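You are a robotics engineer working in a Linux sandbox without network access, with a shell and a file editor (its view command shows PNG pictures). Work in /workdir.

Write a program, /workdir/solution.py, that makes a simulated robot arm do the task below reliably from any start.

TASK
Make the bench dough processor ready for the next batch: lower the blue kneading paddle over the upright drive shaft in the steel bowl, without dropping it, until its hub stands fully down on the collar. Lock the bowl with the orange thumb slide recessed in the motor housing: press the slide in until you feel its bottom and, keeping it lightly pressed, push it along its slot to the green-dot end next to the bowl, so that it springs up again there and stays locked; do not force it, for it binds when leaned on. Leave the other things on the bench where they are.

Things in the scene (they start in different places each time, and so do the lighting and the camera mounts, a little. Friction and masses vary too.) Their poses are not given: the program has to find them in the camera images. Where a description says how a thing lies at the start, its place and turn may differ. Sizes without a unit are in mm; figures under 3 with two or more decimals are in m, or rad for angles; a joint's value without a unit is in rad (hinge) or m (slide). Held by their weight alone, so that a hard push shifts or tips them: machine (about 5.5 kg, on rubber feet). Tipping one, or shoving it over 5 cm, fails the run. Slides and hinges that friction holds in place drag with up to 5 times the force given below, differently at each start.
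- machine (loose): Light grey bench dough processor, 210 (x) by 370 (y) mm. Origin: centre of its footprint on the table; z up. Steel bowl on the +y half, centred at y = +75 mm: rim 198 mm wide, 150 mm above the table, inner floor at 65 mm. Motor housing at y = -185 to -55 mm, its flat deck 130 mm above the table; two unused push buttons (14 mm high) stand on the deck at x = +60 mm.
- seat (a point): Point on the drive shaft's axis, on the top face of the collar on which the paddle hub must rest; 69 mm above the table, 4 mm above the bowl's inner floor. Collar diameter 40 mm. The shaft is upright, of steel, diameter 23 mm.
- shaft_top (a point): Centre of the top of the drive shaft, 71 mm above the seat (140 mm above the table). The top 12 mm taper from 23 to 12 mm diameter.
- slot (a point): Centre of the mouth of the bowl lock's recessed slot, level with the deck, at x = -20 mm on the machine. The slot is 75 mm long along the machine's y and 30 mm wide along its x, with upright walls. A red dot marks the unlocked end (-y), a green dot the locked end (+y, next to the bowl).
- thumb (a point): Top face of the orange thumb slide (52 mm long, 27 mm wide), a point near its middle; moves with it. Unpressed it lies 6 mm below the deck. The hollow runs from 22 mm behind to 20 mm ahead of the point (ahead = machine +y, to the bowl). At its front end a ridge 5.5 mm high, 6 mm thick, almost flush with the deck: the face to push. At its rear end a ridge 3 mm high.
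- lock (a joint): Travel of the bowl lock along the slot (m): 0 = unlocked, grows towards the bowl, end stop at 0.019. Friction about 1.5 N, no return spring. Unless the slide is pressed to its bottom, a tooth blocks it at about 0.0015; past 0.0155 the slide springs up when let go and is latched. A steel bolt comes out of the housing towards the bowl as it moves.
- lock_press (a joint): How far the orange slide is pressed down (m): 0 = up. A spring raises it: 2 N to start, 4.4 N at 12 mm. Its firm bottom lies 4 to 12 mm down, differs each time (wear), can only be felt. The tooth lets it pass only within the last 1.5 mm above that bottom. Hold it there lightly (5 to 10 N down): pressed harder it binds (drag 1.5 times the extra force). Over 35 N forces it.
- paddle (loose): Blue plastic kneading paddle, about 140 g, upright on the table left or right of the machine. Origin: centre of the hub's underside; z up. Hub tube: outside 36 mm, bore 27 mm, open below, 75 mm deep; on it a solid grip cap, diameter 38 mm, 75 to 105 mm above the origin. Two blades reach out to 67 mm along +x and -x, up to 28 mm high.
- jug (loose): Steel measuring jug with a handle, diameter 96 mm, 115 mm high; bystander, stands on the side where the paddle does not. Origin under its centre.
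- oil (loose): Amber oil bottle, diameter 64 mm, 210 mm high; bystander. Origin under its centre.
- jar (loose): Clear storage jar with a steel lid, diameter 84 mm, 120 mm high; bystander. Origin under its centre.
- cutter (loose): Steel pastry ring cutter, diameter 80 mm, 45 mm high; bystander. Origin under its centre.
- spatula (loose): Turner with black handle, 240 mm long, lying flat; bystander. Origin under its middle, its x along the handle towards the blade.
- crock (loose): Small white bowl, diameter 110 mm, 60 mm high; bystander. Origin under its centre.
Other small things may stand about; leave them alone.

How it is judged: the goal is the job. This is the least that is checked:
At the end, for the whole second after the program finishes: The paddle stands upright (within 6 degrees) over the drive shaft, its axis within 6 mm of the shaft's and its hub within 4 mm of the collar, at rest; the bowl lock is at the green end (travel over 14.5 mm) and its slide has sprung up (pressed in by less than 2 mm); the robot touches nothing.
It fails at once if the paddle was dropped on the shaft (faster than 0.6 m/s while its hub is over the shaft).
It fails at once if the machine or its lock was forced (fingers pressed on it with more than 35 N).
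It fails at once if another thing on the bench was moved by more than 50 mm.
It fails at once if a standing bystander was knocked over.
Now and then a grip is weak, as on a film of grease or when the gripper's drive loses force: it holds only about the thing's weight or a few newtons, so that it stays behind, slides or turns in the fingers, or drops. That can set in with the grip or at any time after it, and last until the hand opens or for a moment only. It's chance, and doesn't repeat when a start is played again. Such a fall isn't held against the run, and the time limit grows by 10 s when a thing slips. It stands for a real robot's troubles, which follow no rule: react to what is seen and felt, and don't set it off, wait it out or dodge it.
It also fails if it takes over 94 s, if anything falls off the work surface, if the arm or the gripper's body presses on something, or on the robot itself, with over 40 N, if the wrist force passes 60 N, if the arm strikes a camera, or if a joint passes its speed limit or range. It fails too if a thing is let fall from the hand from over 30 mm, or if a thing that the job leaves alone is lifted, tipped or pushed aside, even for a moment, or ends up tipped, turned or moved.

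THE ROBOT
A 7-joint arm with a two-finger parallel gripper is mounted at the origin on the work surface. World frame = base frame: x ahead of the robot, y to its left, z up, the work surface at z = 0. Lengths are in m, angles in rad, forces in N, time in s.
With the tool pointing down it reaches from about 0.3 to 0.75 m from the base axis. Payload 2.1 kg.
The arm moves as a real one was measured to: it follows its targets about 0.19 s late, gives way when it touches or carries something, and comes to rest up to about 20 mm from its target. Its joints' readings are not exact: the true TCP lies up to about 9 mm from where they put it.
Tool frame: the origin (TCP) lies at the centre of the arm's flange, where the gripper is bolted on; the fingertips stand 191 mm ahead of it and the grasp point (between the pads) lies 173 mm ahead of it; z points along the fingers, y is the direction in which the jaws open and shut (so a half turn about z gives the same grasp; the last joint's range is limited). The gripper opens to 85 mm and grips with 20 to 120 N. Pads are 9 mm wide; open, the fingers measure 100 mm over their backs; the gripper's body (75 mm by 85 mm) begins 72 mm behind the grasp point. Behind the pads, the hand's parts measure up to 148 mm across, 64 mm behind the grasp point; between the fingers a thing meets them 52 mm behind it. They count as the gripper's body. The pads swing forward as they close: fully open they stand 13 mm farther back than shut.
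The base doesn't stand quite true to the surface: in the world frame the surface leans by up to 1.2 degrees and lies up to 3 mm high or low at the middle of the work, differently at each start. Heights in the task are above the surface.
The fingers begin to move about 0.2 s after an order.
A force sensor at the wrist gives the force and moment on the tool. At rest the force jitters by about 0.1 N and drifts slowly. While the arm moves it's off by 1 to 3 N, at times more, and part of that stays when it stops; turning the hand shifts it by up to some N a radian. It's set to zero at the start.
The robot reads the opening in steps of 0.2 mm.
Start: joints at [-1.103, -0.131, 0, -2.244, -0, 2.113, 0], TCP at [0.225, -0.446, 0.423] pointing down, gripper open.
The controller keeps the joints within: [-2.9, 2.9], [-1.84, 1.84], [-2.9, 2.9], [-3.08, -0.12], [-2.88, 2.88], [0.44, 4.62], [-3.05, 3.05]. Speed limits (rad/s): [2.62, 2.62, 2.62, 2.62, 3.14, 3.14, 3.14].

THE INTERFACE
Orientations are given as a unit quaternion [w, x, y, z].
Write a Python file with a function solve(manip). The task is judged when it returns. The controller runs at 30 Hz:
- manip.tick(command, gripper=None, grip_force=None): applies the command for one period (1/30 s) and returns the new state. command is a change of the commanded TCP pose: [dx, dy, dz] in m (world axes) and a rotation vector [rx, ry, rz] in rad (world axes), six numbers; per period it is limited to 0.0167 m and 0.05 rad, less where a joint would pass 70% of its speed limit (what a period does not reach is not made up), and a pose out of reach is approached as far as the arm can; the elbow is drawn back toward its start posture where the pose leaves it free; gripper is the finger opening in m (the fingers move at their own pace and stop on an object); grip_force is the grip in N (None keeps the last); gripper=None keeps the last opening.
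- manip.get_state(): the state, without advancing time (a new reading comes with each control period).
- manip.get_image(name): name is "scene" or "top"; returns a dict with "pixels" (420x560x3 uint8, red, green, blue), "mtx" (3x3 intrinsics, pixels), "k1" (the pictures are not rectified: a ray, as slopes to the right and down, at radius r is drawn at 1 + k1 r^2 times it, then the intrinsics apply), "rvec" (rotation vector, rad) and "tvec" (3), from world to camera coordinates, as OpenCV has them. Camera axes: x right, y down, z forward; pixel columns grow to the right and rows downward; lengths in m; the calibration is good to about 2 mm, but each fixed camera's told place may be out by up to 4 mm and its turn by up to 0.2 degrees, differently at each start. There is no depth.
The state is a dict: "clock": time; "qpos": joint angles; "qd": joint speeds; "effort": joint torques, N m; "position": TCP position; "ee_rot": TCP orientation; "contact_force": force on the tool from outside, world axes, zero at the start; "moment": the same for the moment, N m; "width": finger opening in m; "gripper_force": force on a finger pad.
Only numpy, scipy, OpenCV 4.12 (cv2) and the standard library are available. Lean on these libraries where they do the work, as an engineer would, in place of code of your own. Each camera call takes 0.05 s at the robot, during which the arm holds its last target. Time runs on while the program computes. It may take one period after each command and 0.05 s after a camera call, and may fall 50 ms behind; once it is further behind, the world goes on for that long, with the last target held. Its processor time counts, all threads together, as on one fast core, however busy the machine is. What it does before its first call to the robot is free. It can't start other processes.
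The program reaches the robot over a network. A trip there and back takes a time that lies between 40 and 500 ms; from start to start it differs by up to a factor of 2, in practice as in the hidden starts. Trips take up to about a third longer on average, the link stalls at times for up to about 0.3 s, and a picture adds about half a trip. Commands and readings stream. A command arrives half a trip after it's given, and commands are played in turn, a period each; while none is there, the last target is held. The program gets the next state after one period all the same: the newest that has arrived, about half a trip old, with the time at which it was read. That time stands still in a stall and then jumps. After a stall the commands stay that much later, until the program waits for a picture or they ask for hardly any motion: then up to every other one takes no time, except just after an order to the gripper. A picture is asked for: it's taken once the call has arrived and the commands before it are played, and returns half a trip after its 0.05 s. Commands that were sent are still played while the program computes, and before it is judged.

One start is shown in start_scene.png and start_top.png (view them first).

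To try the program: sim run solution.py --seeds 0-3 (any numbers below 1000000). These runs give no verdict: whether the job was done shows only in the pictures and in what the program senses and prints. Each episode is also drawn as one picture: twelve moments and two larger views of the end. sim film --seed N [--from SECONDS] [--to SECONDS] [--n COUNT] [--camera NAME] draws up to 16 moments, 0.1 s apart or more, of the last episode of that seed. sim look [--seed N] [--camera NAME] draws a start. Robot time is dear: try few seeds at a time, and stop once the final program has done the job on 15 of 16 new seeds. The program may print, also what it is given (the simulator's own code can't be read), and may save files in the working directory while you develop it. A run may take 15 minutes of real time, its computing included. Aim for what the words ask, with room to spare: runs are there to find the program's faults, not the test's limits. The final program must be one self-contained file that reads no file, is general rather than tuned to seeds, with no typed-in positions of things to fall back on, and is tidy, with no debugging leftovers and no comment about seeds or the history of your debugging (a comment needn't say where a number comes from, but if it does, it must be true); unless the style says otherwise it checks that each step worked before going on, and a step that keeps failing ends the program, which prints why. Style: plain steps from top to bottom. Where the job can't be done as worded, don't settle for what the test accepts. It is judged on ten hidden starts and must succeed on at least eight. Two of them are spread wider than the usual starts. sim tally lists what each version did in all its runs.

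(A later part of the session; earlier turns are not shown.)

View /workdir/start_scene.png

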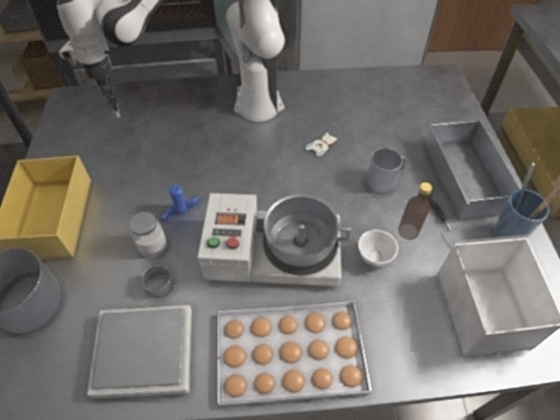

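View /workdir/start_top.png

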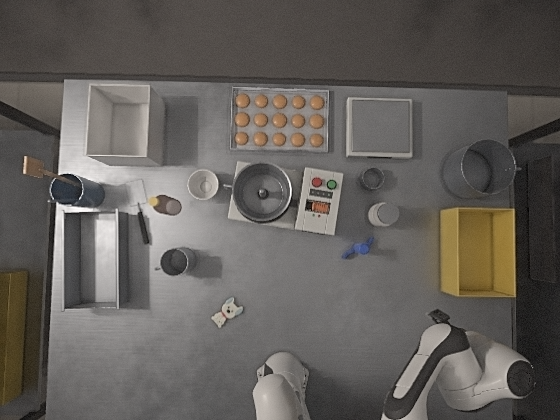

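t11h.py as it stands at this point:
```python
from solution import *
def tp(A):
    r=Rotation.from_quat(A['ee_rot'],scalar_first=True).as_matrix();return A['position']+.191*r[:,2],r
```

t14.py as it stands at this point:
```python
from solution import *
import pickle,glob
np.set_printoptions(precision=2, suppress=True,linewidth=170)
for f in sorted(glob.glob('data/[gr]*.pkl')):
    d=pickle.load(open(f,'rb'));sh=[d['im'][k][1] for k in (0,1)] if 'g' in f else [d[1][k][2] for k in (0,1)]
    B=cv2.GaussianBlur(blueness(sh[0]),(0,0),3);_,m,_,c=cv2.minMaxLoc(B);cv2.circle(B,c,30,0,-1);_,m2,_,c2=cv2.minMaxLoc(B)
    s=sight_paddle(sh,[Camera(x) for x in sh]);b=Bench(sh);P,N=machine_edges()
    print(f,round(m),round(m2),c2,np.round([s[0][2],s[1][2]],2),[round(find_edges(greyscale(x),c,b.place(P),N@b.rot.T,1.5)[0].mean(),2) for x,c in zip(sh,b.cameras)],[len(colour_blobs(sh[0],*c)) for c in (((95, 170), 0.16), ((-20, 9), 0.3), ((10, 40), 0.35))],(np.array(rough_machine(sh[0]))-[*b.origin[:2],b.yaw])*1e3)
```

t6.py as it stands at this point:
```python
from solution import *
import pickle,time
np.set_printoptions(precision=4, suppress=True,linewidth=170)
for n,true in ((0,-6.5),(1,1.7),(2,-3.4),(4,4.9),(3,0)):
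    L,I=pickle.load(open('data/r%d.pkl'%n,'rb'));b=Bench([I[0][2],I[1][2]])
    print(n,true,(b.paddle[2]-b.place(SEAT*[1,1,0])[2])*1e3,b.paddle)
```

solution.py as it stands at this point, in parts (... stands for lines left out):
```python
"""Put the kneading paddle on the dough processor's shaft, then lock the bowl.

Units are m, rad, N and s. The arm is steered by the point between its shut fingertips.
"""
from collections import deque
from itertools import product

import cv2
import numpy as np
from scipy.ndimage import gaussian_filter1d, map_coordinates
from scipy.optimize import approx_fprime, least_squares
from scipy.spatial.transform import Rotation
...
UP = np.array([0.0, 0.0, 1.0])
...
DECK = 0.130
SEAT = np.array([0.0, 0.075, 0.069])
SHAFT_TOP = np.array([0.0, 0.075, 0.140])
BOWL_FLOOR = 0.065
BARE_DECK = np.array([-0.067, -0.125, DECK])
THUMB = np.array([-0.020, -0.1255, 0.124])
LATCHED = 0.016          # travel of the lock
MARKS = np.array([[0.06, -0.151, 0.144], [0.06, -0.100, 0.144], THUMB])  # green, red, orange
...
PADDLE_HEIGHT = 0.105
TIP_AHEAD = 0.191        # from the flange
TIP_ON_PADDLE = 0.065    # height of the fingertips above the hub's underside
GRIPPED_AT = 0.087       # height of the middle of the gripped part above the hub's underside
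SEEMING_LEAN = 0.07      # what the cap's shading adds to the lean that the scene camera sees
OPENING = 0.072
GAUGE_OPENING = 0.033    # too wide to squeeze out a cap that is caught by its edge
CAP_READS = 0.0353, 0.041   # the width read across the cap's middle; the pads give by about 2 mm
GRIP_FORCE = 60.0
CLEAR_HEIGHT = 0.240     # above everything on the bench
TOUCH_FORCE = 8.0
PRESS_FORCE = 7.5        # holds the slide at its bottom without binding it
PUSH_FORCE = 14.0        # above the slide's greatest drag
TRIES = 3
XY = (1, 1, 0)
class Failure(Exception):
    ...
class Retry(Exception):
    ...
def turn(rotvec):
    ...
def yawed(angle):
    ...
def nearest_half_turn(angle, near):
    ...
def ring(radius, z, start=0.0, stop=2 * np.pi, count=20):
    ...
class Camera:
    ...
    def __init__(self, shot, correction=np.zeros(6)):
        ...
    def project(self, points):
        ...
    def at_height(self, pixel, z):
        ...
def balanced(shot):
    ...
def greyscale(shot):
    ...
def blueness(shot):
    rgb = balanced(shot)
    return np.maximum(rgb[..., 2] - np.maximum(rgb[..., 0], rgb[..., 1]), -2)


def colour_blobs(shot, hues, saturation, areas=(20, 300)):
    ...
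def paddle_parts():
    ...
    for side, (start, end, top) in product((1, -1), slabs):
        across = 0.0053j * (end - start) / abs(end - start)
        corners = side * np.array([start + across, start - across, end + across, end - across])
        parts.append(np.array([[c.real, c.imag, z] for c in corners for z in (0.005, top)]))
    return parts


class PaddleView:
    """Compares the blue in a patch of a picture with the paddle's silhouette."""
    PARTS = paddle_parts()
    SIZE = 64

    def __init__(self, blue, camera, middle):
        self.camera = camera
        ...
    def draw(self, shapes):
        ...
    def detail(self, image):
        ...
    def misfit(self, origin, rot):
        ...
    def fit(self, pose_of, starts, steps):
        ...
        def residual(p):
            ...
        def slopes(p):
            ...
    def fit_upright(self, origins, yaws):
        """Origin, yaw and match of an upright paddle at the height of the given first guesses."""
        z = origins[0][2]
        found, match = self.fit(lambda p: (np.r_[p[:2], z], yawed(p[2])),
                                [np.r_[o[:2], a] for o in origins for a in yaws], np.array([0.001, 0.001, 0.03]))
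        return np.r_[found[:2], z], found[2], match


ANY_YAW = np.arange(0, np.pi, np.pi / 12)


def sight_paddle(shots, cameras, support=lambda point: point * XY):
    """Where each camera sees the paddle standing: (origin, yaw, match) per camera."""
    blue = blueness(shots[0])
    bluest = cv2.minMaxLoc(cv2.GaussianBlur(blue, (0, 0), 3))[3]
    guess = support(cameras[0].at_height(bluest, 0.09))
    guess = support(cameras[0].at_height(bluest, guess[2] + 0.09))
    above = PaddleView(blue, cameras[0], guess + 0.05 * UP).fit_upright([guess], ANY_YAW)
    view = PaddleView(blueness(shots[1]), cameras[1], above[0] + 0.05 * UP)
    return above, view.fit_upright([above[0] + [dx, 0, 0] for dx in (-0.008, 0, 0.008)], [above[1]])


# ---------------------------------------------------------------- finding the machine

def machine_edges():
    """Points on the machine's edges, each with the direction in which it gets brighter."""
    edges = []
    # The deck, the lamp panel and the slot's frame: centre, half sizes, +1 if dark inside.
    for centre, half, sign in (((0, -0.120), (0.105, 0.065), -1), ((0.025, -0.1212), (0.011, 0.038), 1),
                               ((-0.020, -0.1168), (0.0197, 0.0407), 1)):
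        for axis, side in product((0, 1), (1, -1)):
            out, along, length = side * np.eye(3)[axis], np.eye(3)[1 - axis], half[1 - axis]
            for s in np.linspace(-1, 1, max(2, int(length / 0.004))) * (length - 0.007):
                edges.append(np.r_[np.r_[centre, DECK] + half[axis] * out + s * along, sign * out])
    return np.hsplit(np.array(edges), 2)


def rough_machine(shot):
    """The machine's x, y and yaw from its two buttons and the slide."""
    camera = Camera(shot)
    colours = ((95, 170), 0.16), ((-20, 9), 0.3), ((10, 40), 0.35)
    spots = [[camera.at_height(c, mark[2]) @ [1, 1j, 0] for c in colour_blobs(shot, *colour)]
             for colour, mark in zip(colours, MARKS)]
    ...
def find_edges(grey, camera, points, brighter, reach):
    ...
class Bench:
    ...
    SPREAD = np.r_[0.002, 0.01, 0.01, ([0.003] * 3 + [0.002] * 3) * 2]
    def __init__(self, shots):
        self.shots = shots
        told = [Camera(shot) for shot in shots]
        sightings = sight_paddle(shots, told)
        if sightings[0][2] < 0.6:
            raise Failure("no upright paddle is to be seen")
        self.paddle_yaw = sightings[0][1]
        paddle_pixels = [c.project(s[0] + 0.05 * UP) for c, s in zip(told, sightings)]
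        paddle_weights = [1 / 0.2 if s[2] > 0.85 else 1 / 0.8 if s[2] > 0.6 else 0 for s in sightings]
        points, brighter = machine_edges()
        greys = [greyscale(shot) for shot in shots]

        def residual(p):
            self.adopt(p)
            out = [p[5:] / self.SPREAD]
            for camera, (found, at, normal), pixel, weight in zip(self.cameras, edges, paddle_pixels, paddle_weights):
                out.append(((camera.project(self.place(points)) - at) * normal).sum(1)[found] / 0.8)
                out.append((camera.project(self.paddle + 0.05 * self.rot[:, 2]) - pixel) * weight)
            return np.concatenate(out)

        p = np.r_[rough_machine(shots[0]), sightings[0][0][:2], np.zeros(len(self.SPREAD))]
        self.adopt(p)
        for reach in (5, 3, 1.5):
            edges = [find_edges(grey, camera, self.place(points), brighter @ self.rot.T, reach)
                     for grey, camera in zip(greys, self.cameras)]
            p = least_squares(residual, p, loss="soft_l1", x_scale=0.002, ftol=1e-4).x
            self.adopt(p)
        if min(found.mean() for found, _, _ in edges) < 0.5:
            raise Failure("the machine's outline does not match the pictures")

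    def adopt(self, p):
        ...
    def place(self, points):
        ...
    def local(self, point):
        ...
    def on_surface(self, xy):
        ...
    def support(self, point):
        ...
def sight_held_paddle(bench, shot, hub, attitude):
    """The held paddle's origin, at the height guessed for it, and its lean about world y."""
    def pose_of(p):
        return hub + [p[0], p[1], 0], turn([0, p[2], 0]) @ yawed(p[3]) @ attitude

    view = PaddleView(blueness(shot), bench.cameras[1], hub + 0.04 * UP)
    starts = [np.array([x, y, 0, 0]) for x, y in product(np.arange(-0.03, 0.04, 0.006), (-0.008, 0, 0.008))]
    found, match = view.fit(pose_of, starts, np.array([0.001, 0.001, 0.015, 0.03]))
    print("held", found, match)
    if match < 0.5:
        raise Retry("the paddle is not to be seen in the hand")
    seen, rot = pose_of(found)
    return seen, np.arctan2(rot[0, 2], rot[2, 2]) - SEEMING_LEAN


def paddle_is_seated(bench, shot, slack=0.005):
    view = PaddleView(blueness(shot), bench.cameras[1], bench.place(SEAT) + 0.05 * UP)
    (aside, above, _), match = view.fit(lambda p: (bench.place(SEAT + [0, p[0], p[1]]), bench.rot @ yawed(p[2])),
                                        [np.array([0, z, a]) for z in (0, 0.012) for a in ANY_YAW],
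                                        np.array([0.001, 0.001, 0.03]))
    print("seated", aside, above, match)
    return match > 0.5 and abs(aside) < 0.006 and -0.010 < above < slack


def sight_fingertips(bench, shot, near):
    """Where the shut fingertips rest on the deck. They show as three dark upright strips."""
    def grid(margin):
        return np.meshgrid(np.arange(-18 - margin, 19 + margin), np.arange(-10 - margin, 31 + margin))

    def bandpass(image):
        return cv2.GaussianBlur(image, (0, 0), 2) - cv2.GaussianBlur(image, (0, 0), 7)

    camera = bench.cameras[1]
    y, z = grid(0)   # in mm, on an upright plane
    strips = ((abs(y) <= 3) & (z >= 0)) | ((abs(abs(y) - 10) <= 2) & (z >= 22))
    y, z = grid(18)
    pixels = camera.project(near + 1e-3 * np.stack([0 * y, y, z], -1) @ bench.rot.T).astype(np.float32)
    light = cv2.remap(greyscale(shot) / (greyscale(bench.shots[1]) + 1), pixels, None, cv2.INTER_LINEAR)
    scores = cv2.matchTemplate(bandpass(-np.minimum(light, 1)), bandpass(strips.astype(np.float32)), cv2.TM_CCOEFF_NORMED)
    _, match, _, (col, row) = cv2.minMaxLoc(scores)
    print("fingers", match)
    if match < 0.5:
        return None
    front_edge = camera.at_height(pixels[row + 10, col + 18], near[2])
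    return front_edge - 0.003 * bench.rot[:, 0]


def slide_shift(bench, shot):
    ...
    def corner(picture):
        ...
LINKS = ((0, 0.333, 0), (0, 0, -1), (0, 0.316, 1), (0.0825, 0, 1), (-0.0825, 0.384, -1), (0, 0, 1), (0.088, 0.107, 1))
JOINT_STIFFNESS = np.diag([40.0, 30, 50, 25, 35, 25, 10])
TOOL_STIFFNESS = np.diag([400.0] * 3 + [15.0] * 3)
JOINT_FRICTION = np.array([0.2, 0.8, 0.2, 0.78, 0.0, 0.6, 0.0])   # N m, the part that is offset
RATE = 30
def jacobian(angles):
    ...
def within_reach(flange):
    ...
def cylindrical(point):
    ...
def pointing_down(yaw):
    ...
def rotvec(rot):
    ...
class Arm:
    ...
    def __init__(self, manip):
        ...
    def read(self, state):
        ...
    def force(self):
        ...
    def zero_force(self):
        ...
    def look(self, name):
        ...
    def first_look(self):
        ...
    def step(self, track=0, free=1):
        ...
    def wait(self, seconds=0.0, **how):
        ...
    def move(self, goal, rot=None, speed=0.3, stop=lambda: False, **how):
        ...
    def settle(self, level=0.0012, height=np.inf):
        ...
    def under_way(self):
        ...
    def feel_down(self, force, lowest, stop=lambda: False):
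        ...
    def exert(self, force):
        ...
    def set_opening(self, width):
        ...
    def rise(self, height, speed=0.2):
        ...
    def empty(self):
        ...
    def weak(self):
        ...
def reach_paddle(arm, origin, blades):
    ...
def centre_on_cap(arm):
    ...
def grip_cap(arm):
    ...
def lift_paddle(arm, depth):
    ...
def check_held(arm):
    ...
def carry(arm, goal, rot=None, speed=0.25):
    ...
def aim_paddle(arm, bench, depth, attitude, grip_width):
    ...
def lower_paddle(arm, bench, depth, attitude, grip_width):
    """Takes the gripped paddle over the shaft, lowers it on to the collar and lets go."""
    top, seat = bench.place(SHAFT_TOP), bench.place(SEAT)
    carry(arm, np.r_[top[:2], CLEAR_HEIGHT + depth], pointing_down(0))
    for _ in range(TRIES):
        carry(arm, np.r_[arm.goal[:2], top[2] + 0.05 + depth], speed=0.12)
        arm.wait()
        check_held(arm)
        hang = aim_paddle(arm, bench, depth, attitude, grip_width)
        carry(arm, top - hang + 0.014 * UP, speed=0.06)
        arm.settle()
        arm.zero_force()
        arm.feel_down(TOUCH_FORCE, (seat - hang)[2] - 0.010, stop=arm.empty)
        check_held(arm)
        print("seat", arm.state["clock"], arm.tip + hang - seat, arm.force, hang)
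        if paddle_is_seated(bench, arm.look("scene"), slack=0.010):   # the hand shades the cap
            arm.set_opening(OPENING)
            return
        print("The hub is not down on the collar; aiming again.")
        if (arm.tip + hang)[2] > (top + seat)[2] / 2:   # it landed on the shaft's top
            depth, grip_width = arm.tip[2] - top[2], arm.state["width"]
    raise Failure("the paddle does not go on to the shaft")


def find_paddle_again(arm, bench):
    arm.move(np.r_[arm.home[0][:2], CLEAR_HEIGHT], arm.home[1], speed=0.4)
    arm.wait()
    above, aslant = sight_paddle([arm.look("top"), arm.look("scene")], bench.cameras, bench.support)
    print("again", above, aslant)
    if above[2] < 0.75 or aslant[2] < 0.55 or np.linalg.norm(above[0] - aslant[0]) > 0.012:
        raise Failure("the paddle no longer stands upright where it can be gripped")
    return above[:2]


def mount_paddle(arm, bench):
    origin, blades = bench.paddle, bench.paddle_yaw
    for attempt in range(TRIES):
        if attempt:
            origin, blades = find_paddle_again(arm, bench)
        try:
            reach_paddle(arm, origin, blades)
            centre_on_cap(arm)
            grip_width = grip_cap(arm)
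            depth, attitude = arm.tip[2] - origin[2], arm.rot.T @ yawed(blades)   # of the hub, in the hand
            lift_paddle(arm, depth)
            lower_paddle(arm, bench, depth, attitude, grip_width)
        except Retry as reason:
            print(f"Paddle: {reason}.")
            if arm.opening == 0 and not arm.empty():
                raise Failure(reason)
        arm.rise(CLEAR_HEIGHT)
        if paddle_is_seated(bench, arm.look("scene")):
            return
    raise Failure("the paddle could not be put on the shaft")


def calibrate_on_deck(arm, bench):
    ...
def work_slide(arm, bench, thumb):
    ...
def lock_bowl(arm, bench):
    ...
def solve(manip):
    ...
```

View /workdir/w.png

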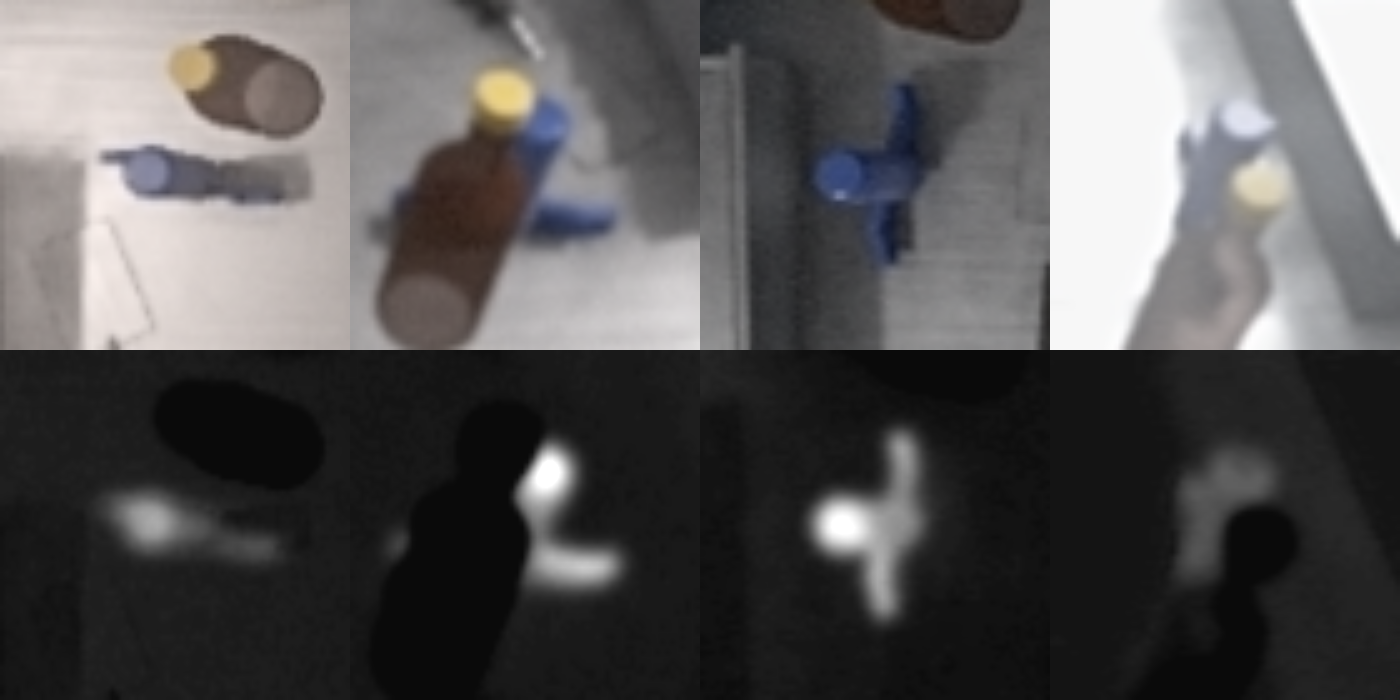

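```bash
cd /workdir; python3 - <<'E'
s=open('solution.py').read()
def rep(a,b):
    global s
    assert s.count(a)==1,a
    s=s.replace(a,b)
def sub(a,b,new):
    global s
    i=s.index(a);j=s.index(b,i);s=s[:i]+new+s[j:]
rep("rgb[..., 1]), -2)","rgb[..., 1]), 0)")
rep("from collections import deque\n","from collections import deque, namedtuple\n")
rep("class PaddleView:",'''Sighting = namedtuple("Sighting", "match origin yaw")
ANY_YAW = np.arange(0, np.pi, np.pi / 12)


class PaddleView:''')
rep('"""Origin, yaw and match of an upright paddle at the height of the given first guesses."""','"""An upright paddle at the height of the given first guesses."""')
rep("return np.r_[found[:2], z], found[2], match","return Sighting(match, np.r_[found[:2], z], found[2])")
sub("ANY_YAW = np.arange(0, np.pi, np.pi / 12)\n\n\ndef sight_paddle","# ---------------------------------------------------------------- finding the machine",'''def sight_paddle(shots, cameras, support=lambda point: point * XY):
    """Each camera's sighting of the standing paddle, and the clearer of the two.

    Glare or the bottle may spoil either view, so the bluest spots of both are tried in turn.
    """
    blues = [blueness(shot) for shot in shots]
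    untried = [cv2.GaussianBlur(blue, (0, 0), 3) for blue in blues]
    tried = []
    for first in (0, 1, 0, 1):
        spot = cv2.minMaxLoc(untried[first])[3]
        cv2.circle(untried[first], spot, 30, 0, -1)
        guess = support(cameras[first].at_height(spot, 0.09))
        guess = support(cameras[first].at_height(spot, guess[2] + 0.09))
        views = [PaddleView(blue, camera, guess + 0.05 * UP) for blue, camera in zip(blues, cameras)]
        one = views[first].fit_upright([guess], ANY_YAW)
        other = views[1 - first].fit_upright([one.origin + [dx, 0, 0] for dx in (-0.008, 0, 0.008)], [one.yaw])
        tried.append((other, one) if first else (one, other))
        if one.match > 0.75:
            break
    pair = max(tried, key=lambda pair: pair[0].match + pair[1].match)
    clearer = max(pair, key=lambda sighting: sighting.match)
    if clearer.match < 0.55:
        raise Failure("no upright paddle is to be seen")
    return pair, clearer


''')
sub("        sightings = sight_paddle(shots, told)","        points, brighter = machine_edges()",'''        sightings, clearer = sight_paddle(shots, told)
        self.paddle_yaw = clearer.yaw
        paddle_pixels = [camera.project(s.origin + 0.05 * UP) for camera, s in zip(told, sightings)]
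        paddle_weights = [7 * s.match ** 5 * (s.match > 0.5) for s in sightings]   # per pixel
''')
rep("sightings[0][0][:2]","clearer.origin[:2]")
sub("    above, aslant = sight_paddle([arm","def mount_paddle",'''    _, seen = sight_paddle([arm.look("top"), arm.look("scene")], bench.cameras, bench.support)
    return seen.origin, seen.yaw


''')
rep("    if match < 0.5:\n        raise Retry(\"the paddle is not","    if match < 0.35:\n        raise Retry(\"the paddle is not")
rep("return match > 0.5 and","return match > 0.35 and")
open('solution.py','w').write(s)
E
cat > t17.py <<'E'
from solution import *
import solution,pickle,glob,time
from t11h import tp
np.set_printoptions(precision=1, suppress=True,linewidth=170)
for f in sorted(glob.glob('data/[gr]*.pkl')):
    d=pickle.load(open(f,'rb'));sh=[d['im'][k][1] for k in (0,1)] if 'g' in f else [d[1][k][2] for k in (0,1)]
    t=time.time();b=Bench(sh);t=time.time()-t;s=sight_paddle(sh,b.cameras)[0];dz=''
    if 'g' not in f:
        H=[tp(l)[0] for l in d[0] if l['gripper_force']>50];i=int(np.argmax([h[2] for h in H]));lo=min(h[2] for h in H[i:]);g=[h for h in H[:i] if h[2]<H[0][2]+.004][-20]
        dz='%.1f'%((lo-b.place(SEAT)[2]-g[2]+b.paddle[2])*1e3)
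    # top view washed out around the paddle
    w=dict(sh[0]);p=w['pixels'].copy();u,v=b.cameras[0].project(b.paddle).astype(int);p[v-35:v+35,u-35:u+35]=250;w['pixels']=p
    try:e=(Bench([w,sh[1]]).paddle-b.paddle)*1e3
    except Failure as x:e=x
    print(f,round(t,2),'%.2f %.2f'%(s[0].match,s[1].match),dz,e)
E
OMP_NUM_THREADS=1 python3 t17.py
cat > inj.txt <<'E'

# fault injection, development only
_n={'aim':0,'weak':0}
if MODE=='miss':
    _a=aim_paddle
    def aim_paddle(*a):
        _n['aim']+=1
        return _a(*a)+(np.array([.012,0,0]) if _n['aim']==1 else 0)
    _w=Arm.weak
    def _weak(self):
        if _n['weak']==0 and self.opening==0 and self.state['width']>.03 and .13<self.tip[2]: _n['weak']=1
        if _n['weak']==1 and self.opening!=0: _n['weak']=2
        return _w(self) or _n['weak']==1
    Arm.weak=_weak
if MODE=='turn':
    _g=grip_cap
    def grip_cap(arm):
        arm.set_opening(OPENING);R=arm.goal_rot@turn([0,.25,0])
        arm.move(arm.goal+.02*(R[:,2]-arm.goal_rot[:,2]),R);arm.settle()
        return _g(arm)
E
for m in miss turn; do (cat solution.py; echo "MODE='$m'"; cat inj.txt wrap.txt) > dev_$m.py; done; sim run dev_miss.py --seeds 23; sim run dev_turn.py --seeds 24
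```

```text
data/g0.pkl 0.34 0.94 0.92  [-6.8 -1.6  0.3]
data/g1.pkl 0.35 0.95 0.79  [ 5.7 -1.1  1.9]
data/g10.pkl 0.35 0.91 0.86  [-0.1  0.3  0.5]
data/g11.pkl 0.5 0.91 0.93  [ 2.4 -1.2  0.6]
data/g2.pkl 0.37 0.94 0.86  [-6.8 -0.1 -0.7]
data/g3.pkl 0.53 0.92 0.83  no upright paddle is to be seen
data/g4.pkl 0.45 0.93 0.84  [ 0.7 -0.1  0.6]
data/g5.pkl 0.4 0.86 0.81  [-2.4  0.5 -1.9]
data/g6.pkl 0.59 0.93 0.88  [-8.3 -0.1 -9.2]
data/g7.pkl 0.33 0.96 0.89  [ 1.3 -0.8  0.4]
data/g8.pkl 0.53 0.92 0.87  [ 2.  -1.6  1.1]
data/g9.pkl 0.66 0.89 0.83  [-2.5  0.5 -3. ]
data/r0.pkl 0.5 0.94 0.92 -1.2 [-6.6 -1.7  0.5]
data/r1.pkl 0.41 0.95 0.79 -2.1 [ 5.7 -1.1  1.9]
data/r10.pkl 0.33 0.86 0.92 -1.3 [ 7.4 -2.1  6.6]
data/r11.pkl 0.39 0.92 0.86 0.1 [ 1.3 -0.4  2.5]
data/r12.pkl 0.57 0.90 0.92 -1.3 [ 4.3 -1.2  4.2]
data/r13.pkl 0.52 0.86 0.84 -2.2 [-0.8  0.7 -0.2]
data/r14.pkl 0.53 0.95 0.96 1.1 [-0.7  0.2 -0.5]
data/r15.pkl 0.38 0.76 0.45 -0.9 no upright paddle is to be seen
data/r16.pkl 0.34 0.93 0.43 -0.2 no upright paddle is to be seen
data/r17.pkl 0.37 0.76 0.45 -0.9 no upright paddle is to be seen
data/r18.pkl 0.33 0.90 0.84 -0.5 no upright paddle is to be seen
data/r19.pkl 0.48 0.85 0.79 7.0 no upright paddle is to be seen
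data/r2.pkl 0.32 0.93 0.84 1.2 [ 0.7 -0.1  0.6]
data/r20.pkl 0.5 0.92 0.86 1.2 [ 1.3 -0.4  2.5]
data/r3.pkl 0.44 0.92 0.87 -2.0 [ 2.  -1.6  1.1]
data/r4.pkl 0.63 0.93 0.88 -0.2 [-8.3 -0.1 -9.2]
data/r5.pkl 0.38 0.90 0.84 0.6 no upright paddle is to be seen
data/r6.pkl 0.58 0.93 0.89 0.0 [ 2.7 -1.2  1.7]
data/r7.pkl 0.4 0.92 0.86 66.7 [ 1.3 -0.4  2.5]
data/r8.pkl 0.49 0.87 0.92 -2.3 [-1.9 -0.7 -3.3]
data/r9.pkl 0.36 0.85 0.79 1.2 no upright paddle is to be seen
seed 23: ran (59.54 s, 0.47 s of it while the program computed)
  peaks (forces smoothed over 0.04 s; joint_speed as a share of its limit): {'wrist_N': 7.95, 'joint_speed': 0.22}
  printed:
    lag 23 [ 0.5657 -0.079   0.0018] [-0.0032  0.0218  0.9998] [ 0.3669 -0.2485  0.0048]
    gauge 0 8.8667 0.03624 59.95227828774432
    grip 9.9 0.03624 59.95467478353248
    Paddle: the grip grew weak, so the paddle was put back.
    seated 0.0013486548090437633 -0.0025530155174804552 0.018099268686809555
    gauge 0 30.6417 0.03624 60.334826875105136
    grip 31.6667 0.03624 60.32704086243939
    The grip is weak; gripping again.
    grip 34.0 0.03624 60.39972424640496
    The grip is weak; gripping again.
    grip 36.225 0.036089 60.44178385458943
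    The grip is weak; gripping again.
    Paddle: the grip stays weak.
    seated 0.007079562991707371 0.000106874681014133 0.027010089744639698
    gauge 0 49.3167 0.03624 60.33258625086091
    grip 50.4667 0.03624 60.315914387215344
    The grip is weak; gripping again.
    grip 52.6 0.036089 60.629082471383526
    The grip is weak; gripping again.
    grip 54.8583 0.036089 60.476062680536415
    The grip is weak; gripping again.
    Paddle: the grip stays weak.
    seated 0.008654562777239562 -0.0016367993821075706 0.027364276627640627
    Stopped: the paddle could not be put on the shaft.
    log 21
seed 23 drawn, picture: /workdir/pics/film_35_23.png
1 run
seed 24: ran (53.86 s, 0.42 s of it while the program computed)
  peaks (forces smoothed over 0.04 s; joint_speed as a share of its limit): {'wrist_N': 16.44, 'joint_speed': 0.36}
  printed:
    lag 19 [0.4902 0.0927 0.0004] [-0.0085 -0.0251  0.9996] [ 0.3876 -0.2757 -0.0097]
    gauge 0 8.1 0.035787 58.754978252404726
    grip 12.65 0.030955000000000003 63.86661029289826
    held [-0.0216  0.0066  0.1729  0.0298] 0.8400227811947916
    seat 27.925 [ 0.0017  0.0006 -0.0083] [-3.2168 -0.6748  7.8424] [ 0.003   0.0056 -0.0709]
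    seated -0.0006628706967338243 -0.007008916704221139 0.8312181839949713
    seated -0.0006291496595564058 -0.0067064605067192655 0.8314590547690399
    fingers 0.715441107749939
    deck 37.375 [ 0.0032 -0.007   0.0063] [-3.3661  0.2658  7.1481]
    bottom 42.725 [ 0.0009  0.0002 -0.0108] [-2.0489 -0.0334  6.7971]
    end 48.45 [ 0.0015  0.0289 -0.0112] [ -0.008  -12.616    7.5063]
    The slide has gone 18.5 mm. 0.0006151186580985028
    Done: the paddle is seated and the bowl is locked.
    log 22
seed 24 drawn, picture: /workdir/pics/film_36_24.png
1 run
```

```bash
cd /workdir; python3 - <<'E'
s=open('solution.py').read()
def rep(a,b):
    global s
    assert s.count(a)==1,a
    s=s.replace(a,b)
rep('''        guess = support(cameras[first].at_height(spot, 0.09))
        guess = support(cameras[first].at_height(spot, guess[2] + 0.09))
        views = [PaddleView(blue, camera, guess + 0.05 * UP) for blue, camera in zip(blues, cameras)]
        one = views[first].fit_upright([guess], ANY_YAW)
''','''        floor = support(cameras[first].at_height(spot, 0.1))[2]
        guesses = [np.r_[cameras[first].at_height(spot, floor + z)[:2], floor] for z in (0.1, 0.08, 0.06, 0.04)]
        views = [PaddleView(blue, camera, guesses[1] + 0.05 * UP) for blue, camera in zip(blues, cameras)]
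        one = views[first].fit_upright(guesses, ANY_YAW)
''')
rep("def paddle_is_seated(bench, shot, slack=0.005):",'''def paddle_is_seated(bench, shot):
    """Whether the paddle is seen on the shaft and at the bottom of it."""''')
rep("abs(aside) < 0.006 and -0.010 < above < slack","abs(aside) < 0.007 and -0.018 < above < 0.012")
rep(''', slack=0.010):   # the hand shades the cap''','''):''')
open('solution.py','w').write(s)
E
OMP_NUM_THREADS=1 python3 t17.py | tail -27
python3 -c "
from solution import *
import pickle
o=[]
for n in (22,21):
  L,I=pickle.load(open('data/r%d.pkl'%n,'rb'));b=Bench([I[0][2],I[1][2]]);print(b.rot[:,2],b.paddle,[(c.centre-Camera(s).centre).round(4) for c,s in zip(b.cameras,b.shots)]);r=[]
  for k in (0,1):
    c=np.array(b.cameras[k].project((b.paddle+b.place(THUMB))/2+.02*UP));x=cv2.resize(cv2.getRectSubPix(I[k][2]['pixels'],(150,130),tuple(c)),None,fx=6,fy=6,interpolation=cv2.INTER_CUBIC)
    for p in np.vstack([b.place(machine_edges()[0]),b.paddle+ring(.019,.105),b.paddle+ring(.018,0)]):cv2.circle(x,tuple(((b.cameras[k].project(p)-c)*6+[449.5,389.5]).round().astype(int)),1,(255,0,0),-1)
    r.append(x)
  o.append(np.hstack(r))
cv2.imwrite('w.png',np.vstack(o)[...,::-1])"
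```

View /workdir/w.png

```text
data/g6.pkl 0.43 0.93 0.88  [-6.3  1.4 -5.7]
data/g7.pkl 0.41 0.96 0.89  [ 1.1 -0.9  0.3]
data/g8.pkl 0.36 0.92 0.86  [ 2.  -1.6  1. ]
data/g9.pkl 0.44 0.89 0.83  [-3.1  0.4 -3.6]
data/r0.pkl 0.36 0.94 0.92 -1.5 [ 5.7 -0.1  6.5]
data/r1.pkl 0.41 0.95 0.79 -2.1 [ 5.1 -1.3  1.9]
data/r10.pkl 0.34 0.85 0.92 -1.4 [-2.5  0.9 -0.5]
data/r11.pkl 0.37 0.92 0.86 -0.2 [ 0.1 -1.3  2.6]
data/r12.pkl 0.42 0.90 0.92 -1.4 [ 4.4 -1.4  4.3]
data/r13.pkl 0.37 0.86 0.84 -2.2 [-0.8  0.7 -0.2]
data/r14.pkl 0.41 0.95 0.96 1.1 [ 2.9 -1.6  0.8]
data/r15.pkl 0.38 0.76 0.45 -0.9 no upright paddle is to be seen
data/r16.pkl 0.34 0.93 0.43 -0.2 no upright paddle is to be seen
data/r17.pkl 0.38 0.76 0.45 -0.9 no upright paddle is to be seen
data/r18.pkl 0.35 0.90 0.84 -0.7 [2.  1.5 1. ]
data/r19.pkl 0.37 0.84 0.79 8.3 [1.8 1.5 0.5]
data/r2.pkl 0.34 0.93 0.84 1.3 [0.9 0.7 0.5]
data/r20.pkl 0.37 0.92 0.86 0.9 [ 0.1 -1.3  2.6]
data/r21.pkl 0.38 0.92 0.76 -65.7 [5.7 0.3 0.7]
data/r22.pkl 0.42 0.93 0.89 -5.4 [ 2.3 -2.8  5.3]
data/r3.pkl 0.3 0.92 0.86 -1.9 [ 2.  -1.6  1. ]
data/r4.pkl 0.37 0.93 0.88 -0.4 [-6.3  1.4 -5.7]
data/r5.pkl 0.35 0.90 0.84 0.4 [2.  1.5 1. ]
data/r6.pkl 0.38 0.93 0.89 0.0 [ 3.1 -1.5  1.8]
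data/r7.pkl 0.36 0.92 0.86 66.3 [ 0.1 -1.3  2.6]
data/r8.pkl 0.32 0.87 0.92 -2.6 [-1.5 -0.9 -2.9]
data/r9.pkl 0.35 0.84 0.79 2.5 [1.8 1.5 0.5]
[-0.00930734 -0.02666551  0.99960108] [ 0.38751475 -0.27543691 -0.01035643] [array([ 0.0017, -0.0003,  0.0016]), array([-0.0017,  0.0003, -0.0037])]
[-0.00315436  0.02190084  0.99975517] [ 0.36661917 -0.24841763  0.00485398] [array([ 0.0004,  0.0009, -0.0009]), array([-0.0004, -0.0009, -0.0029])]
```

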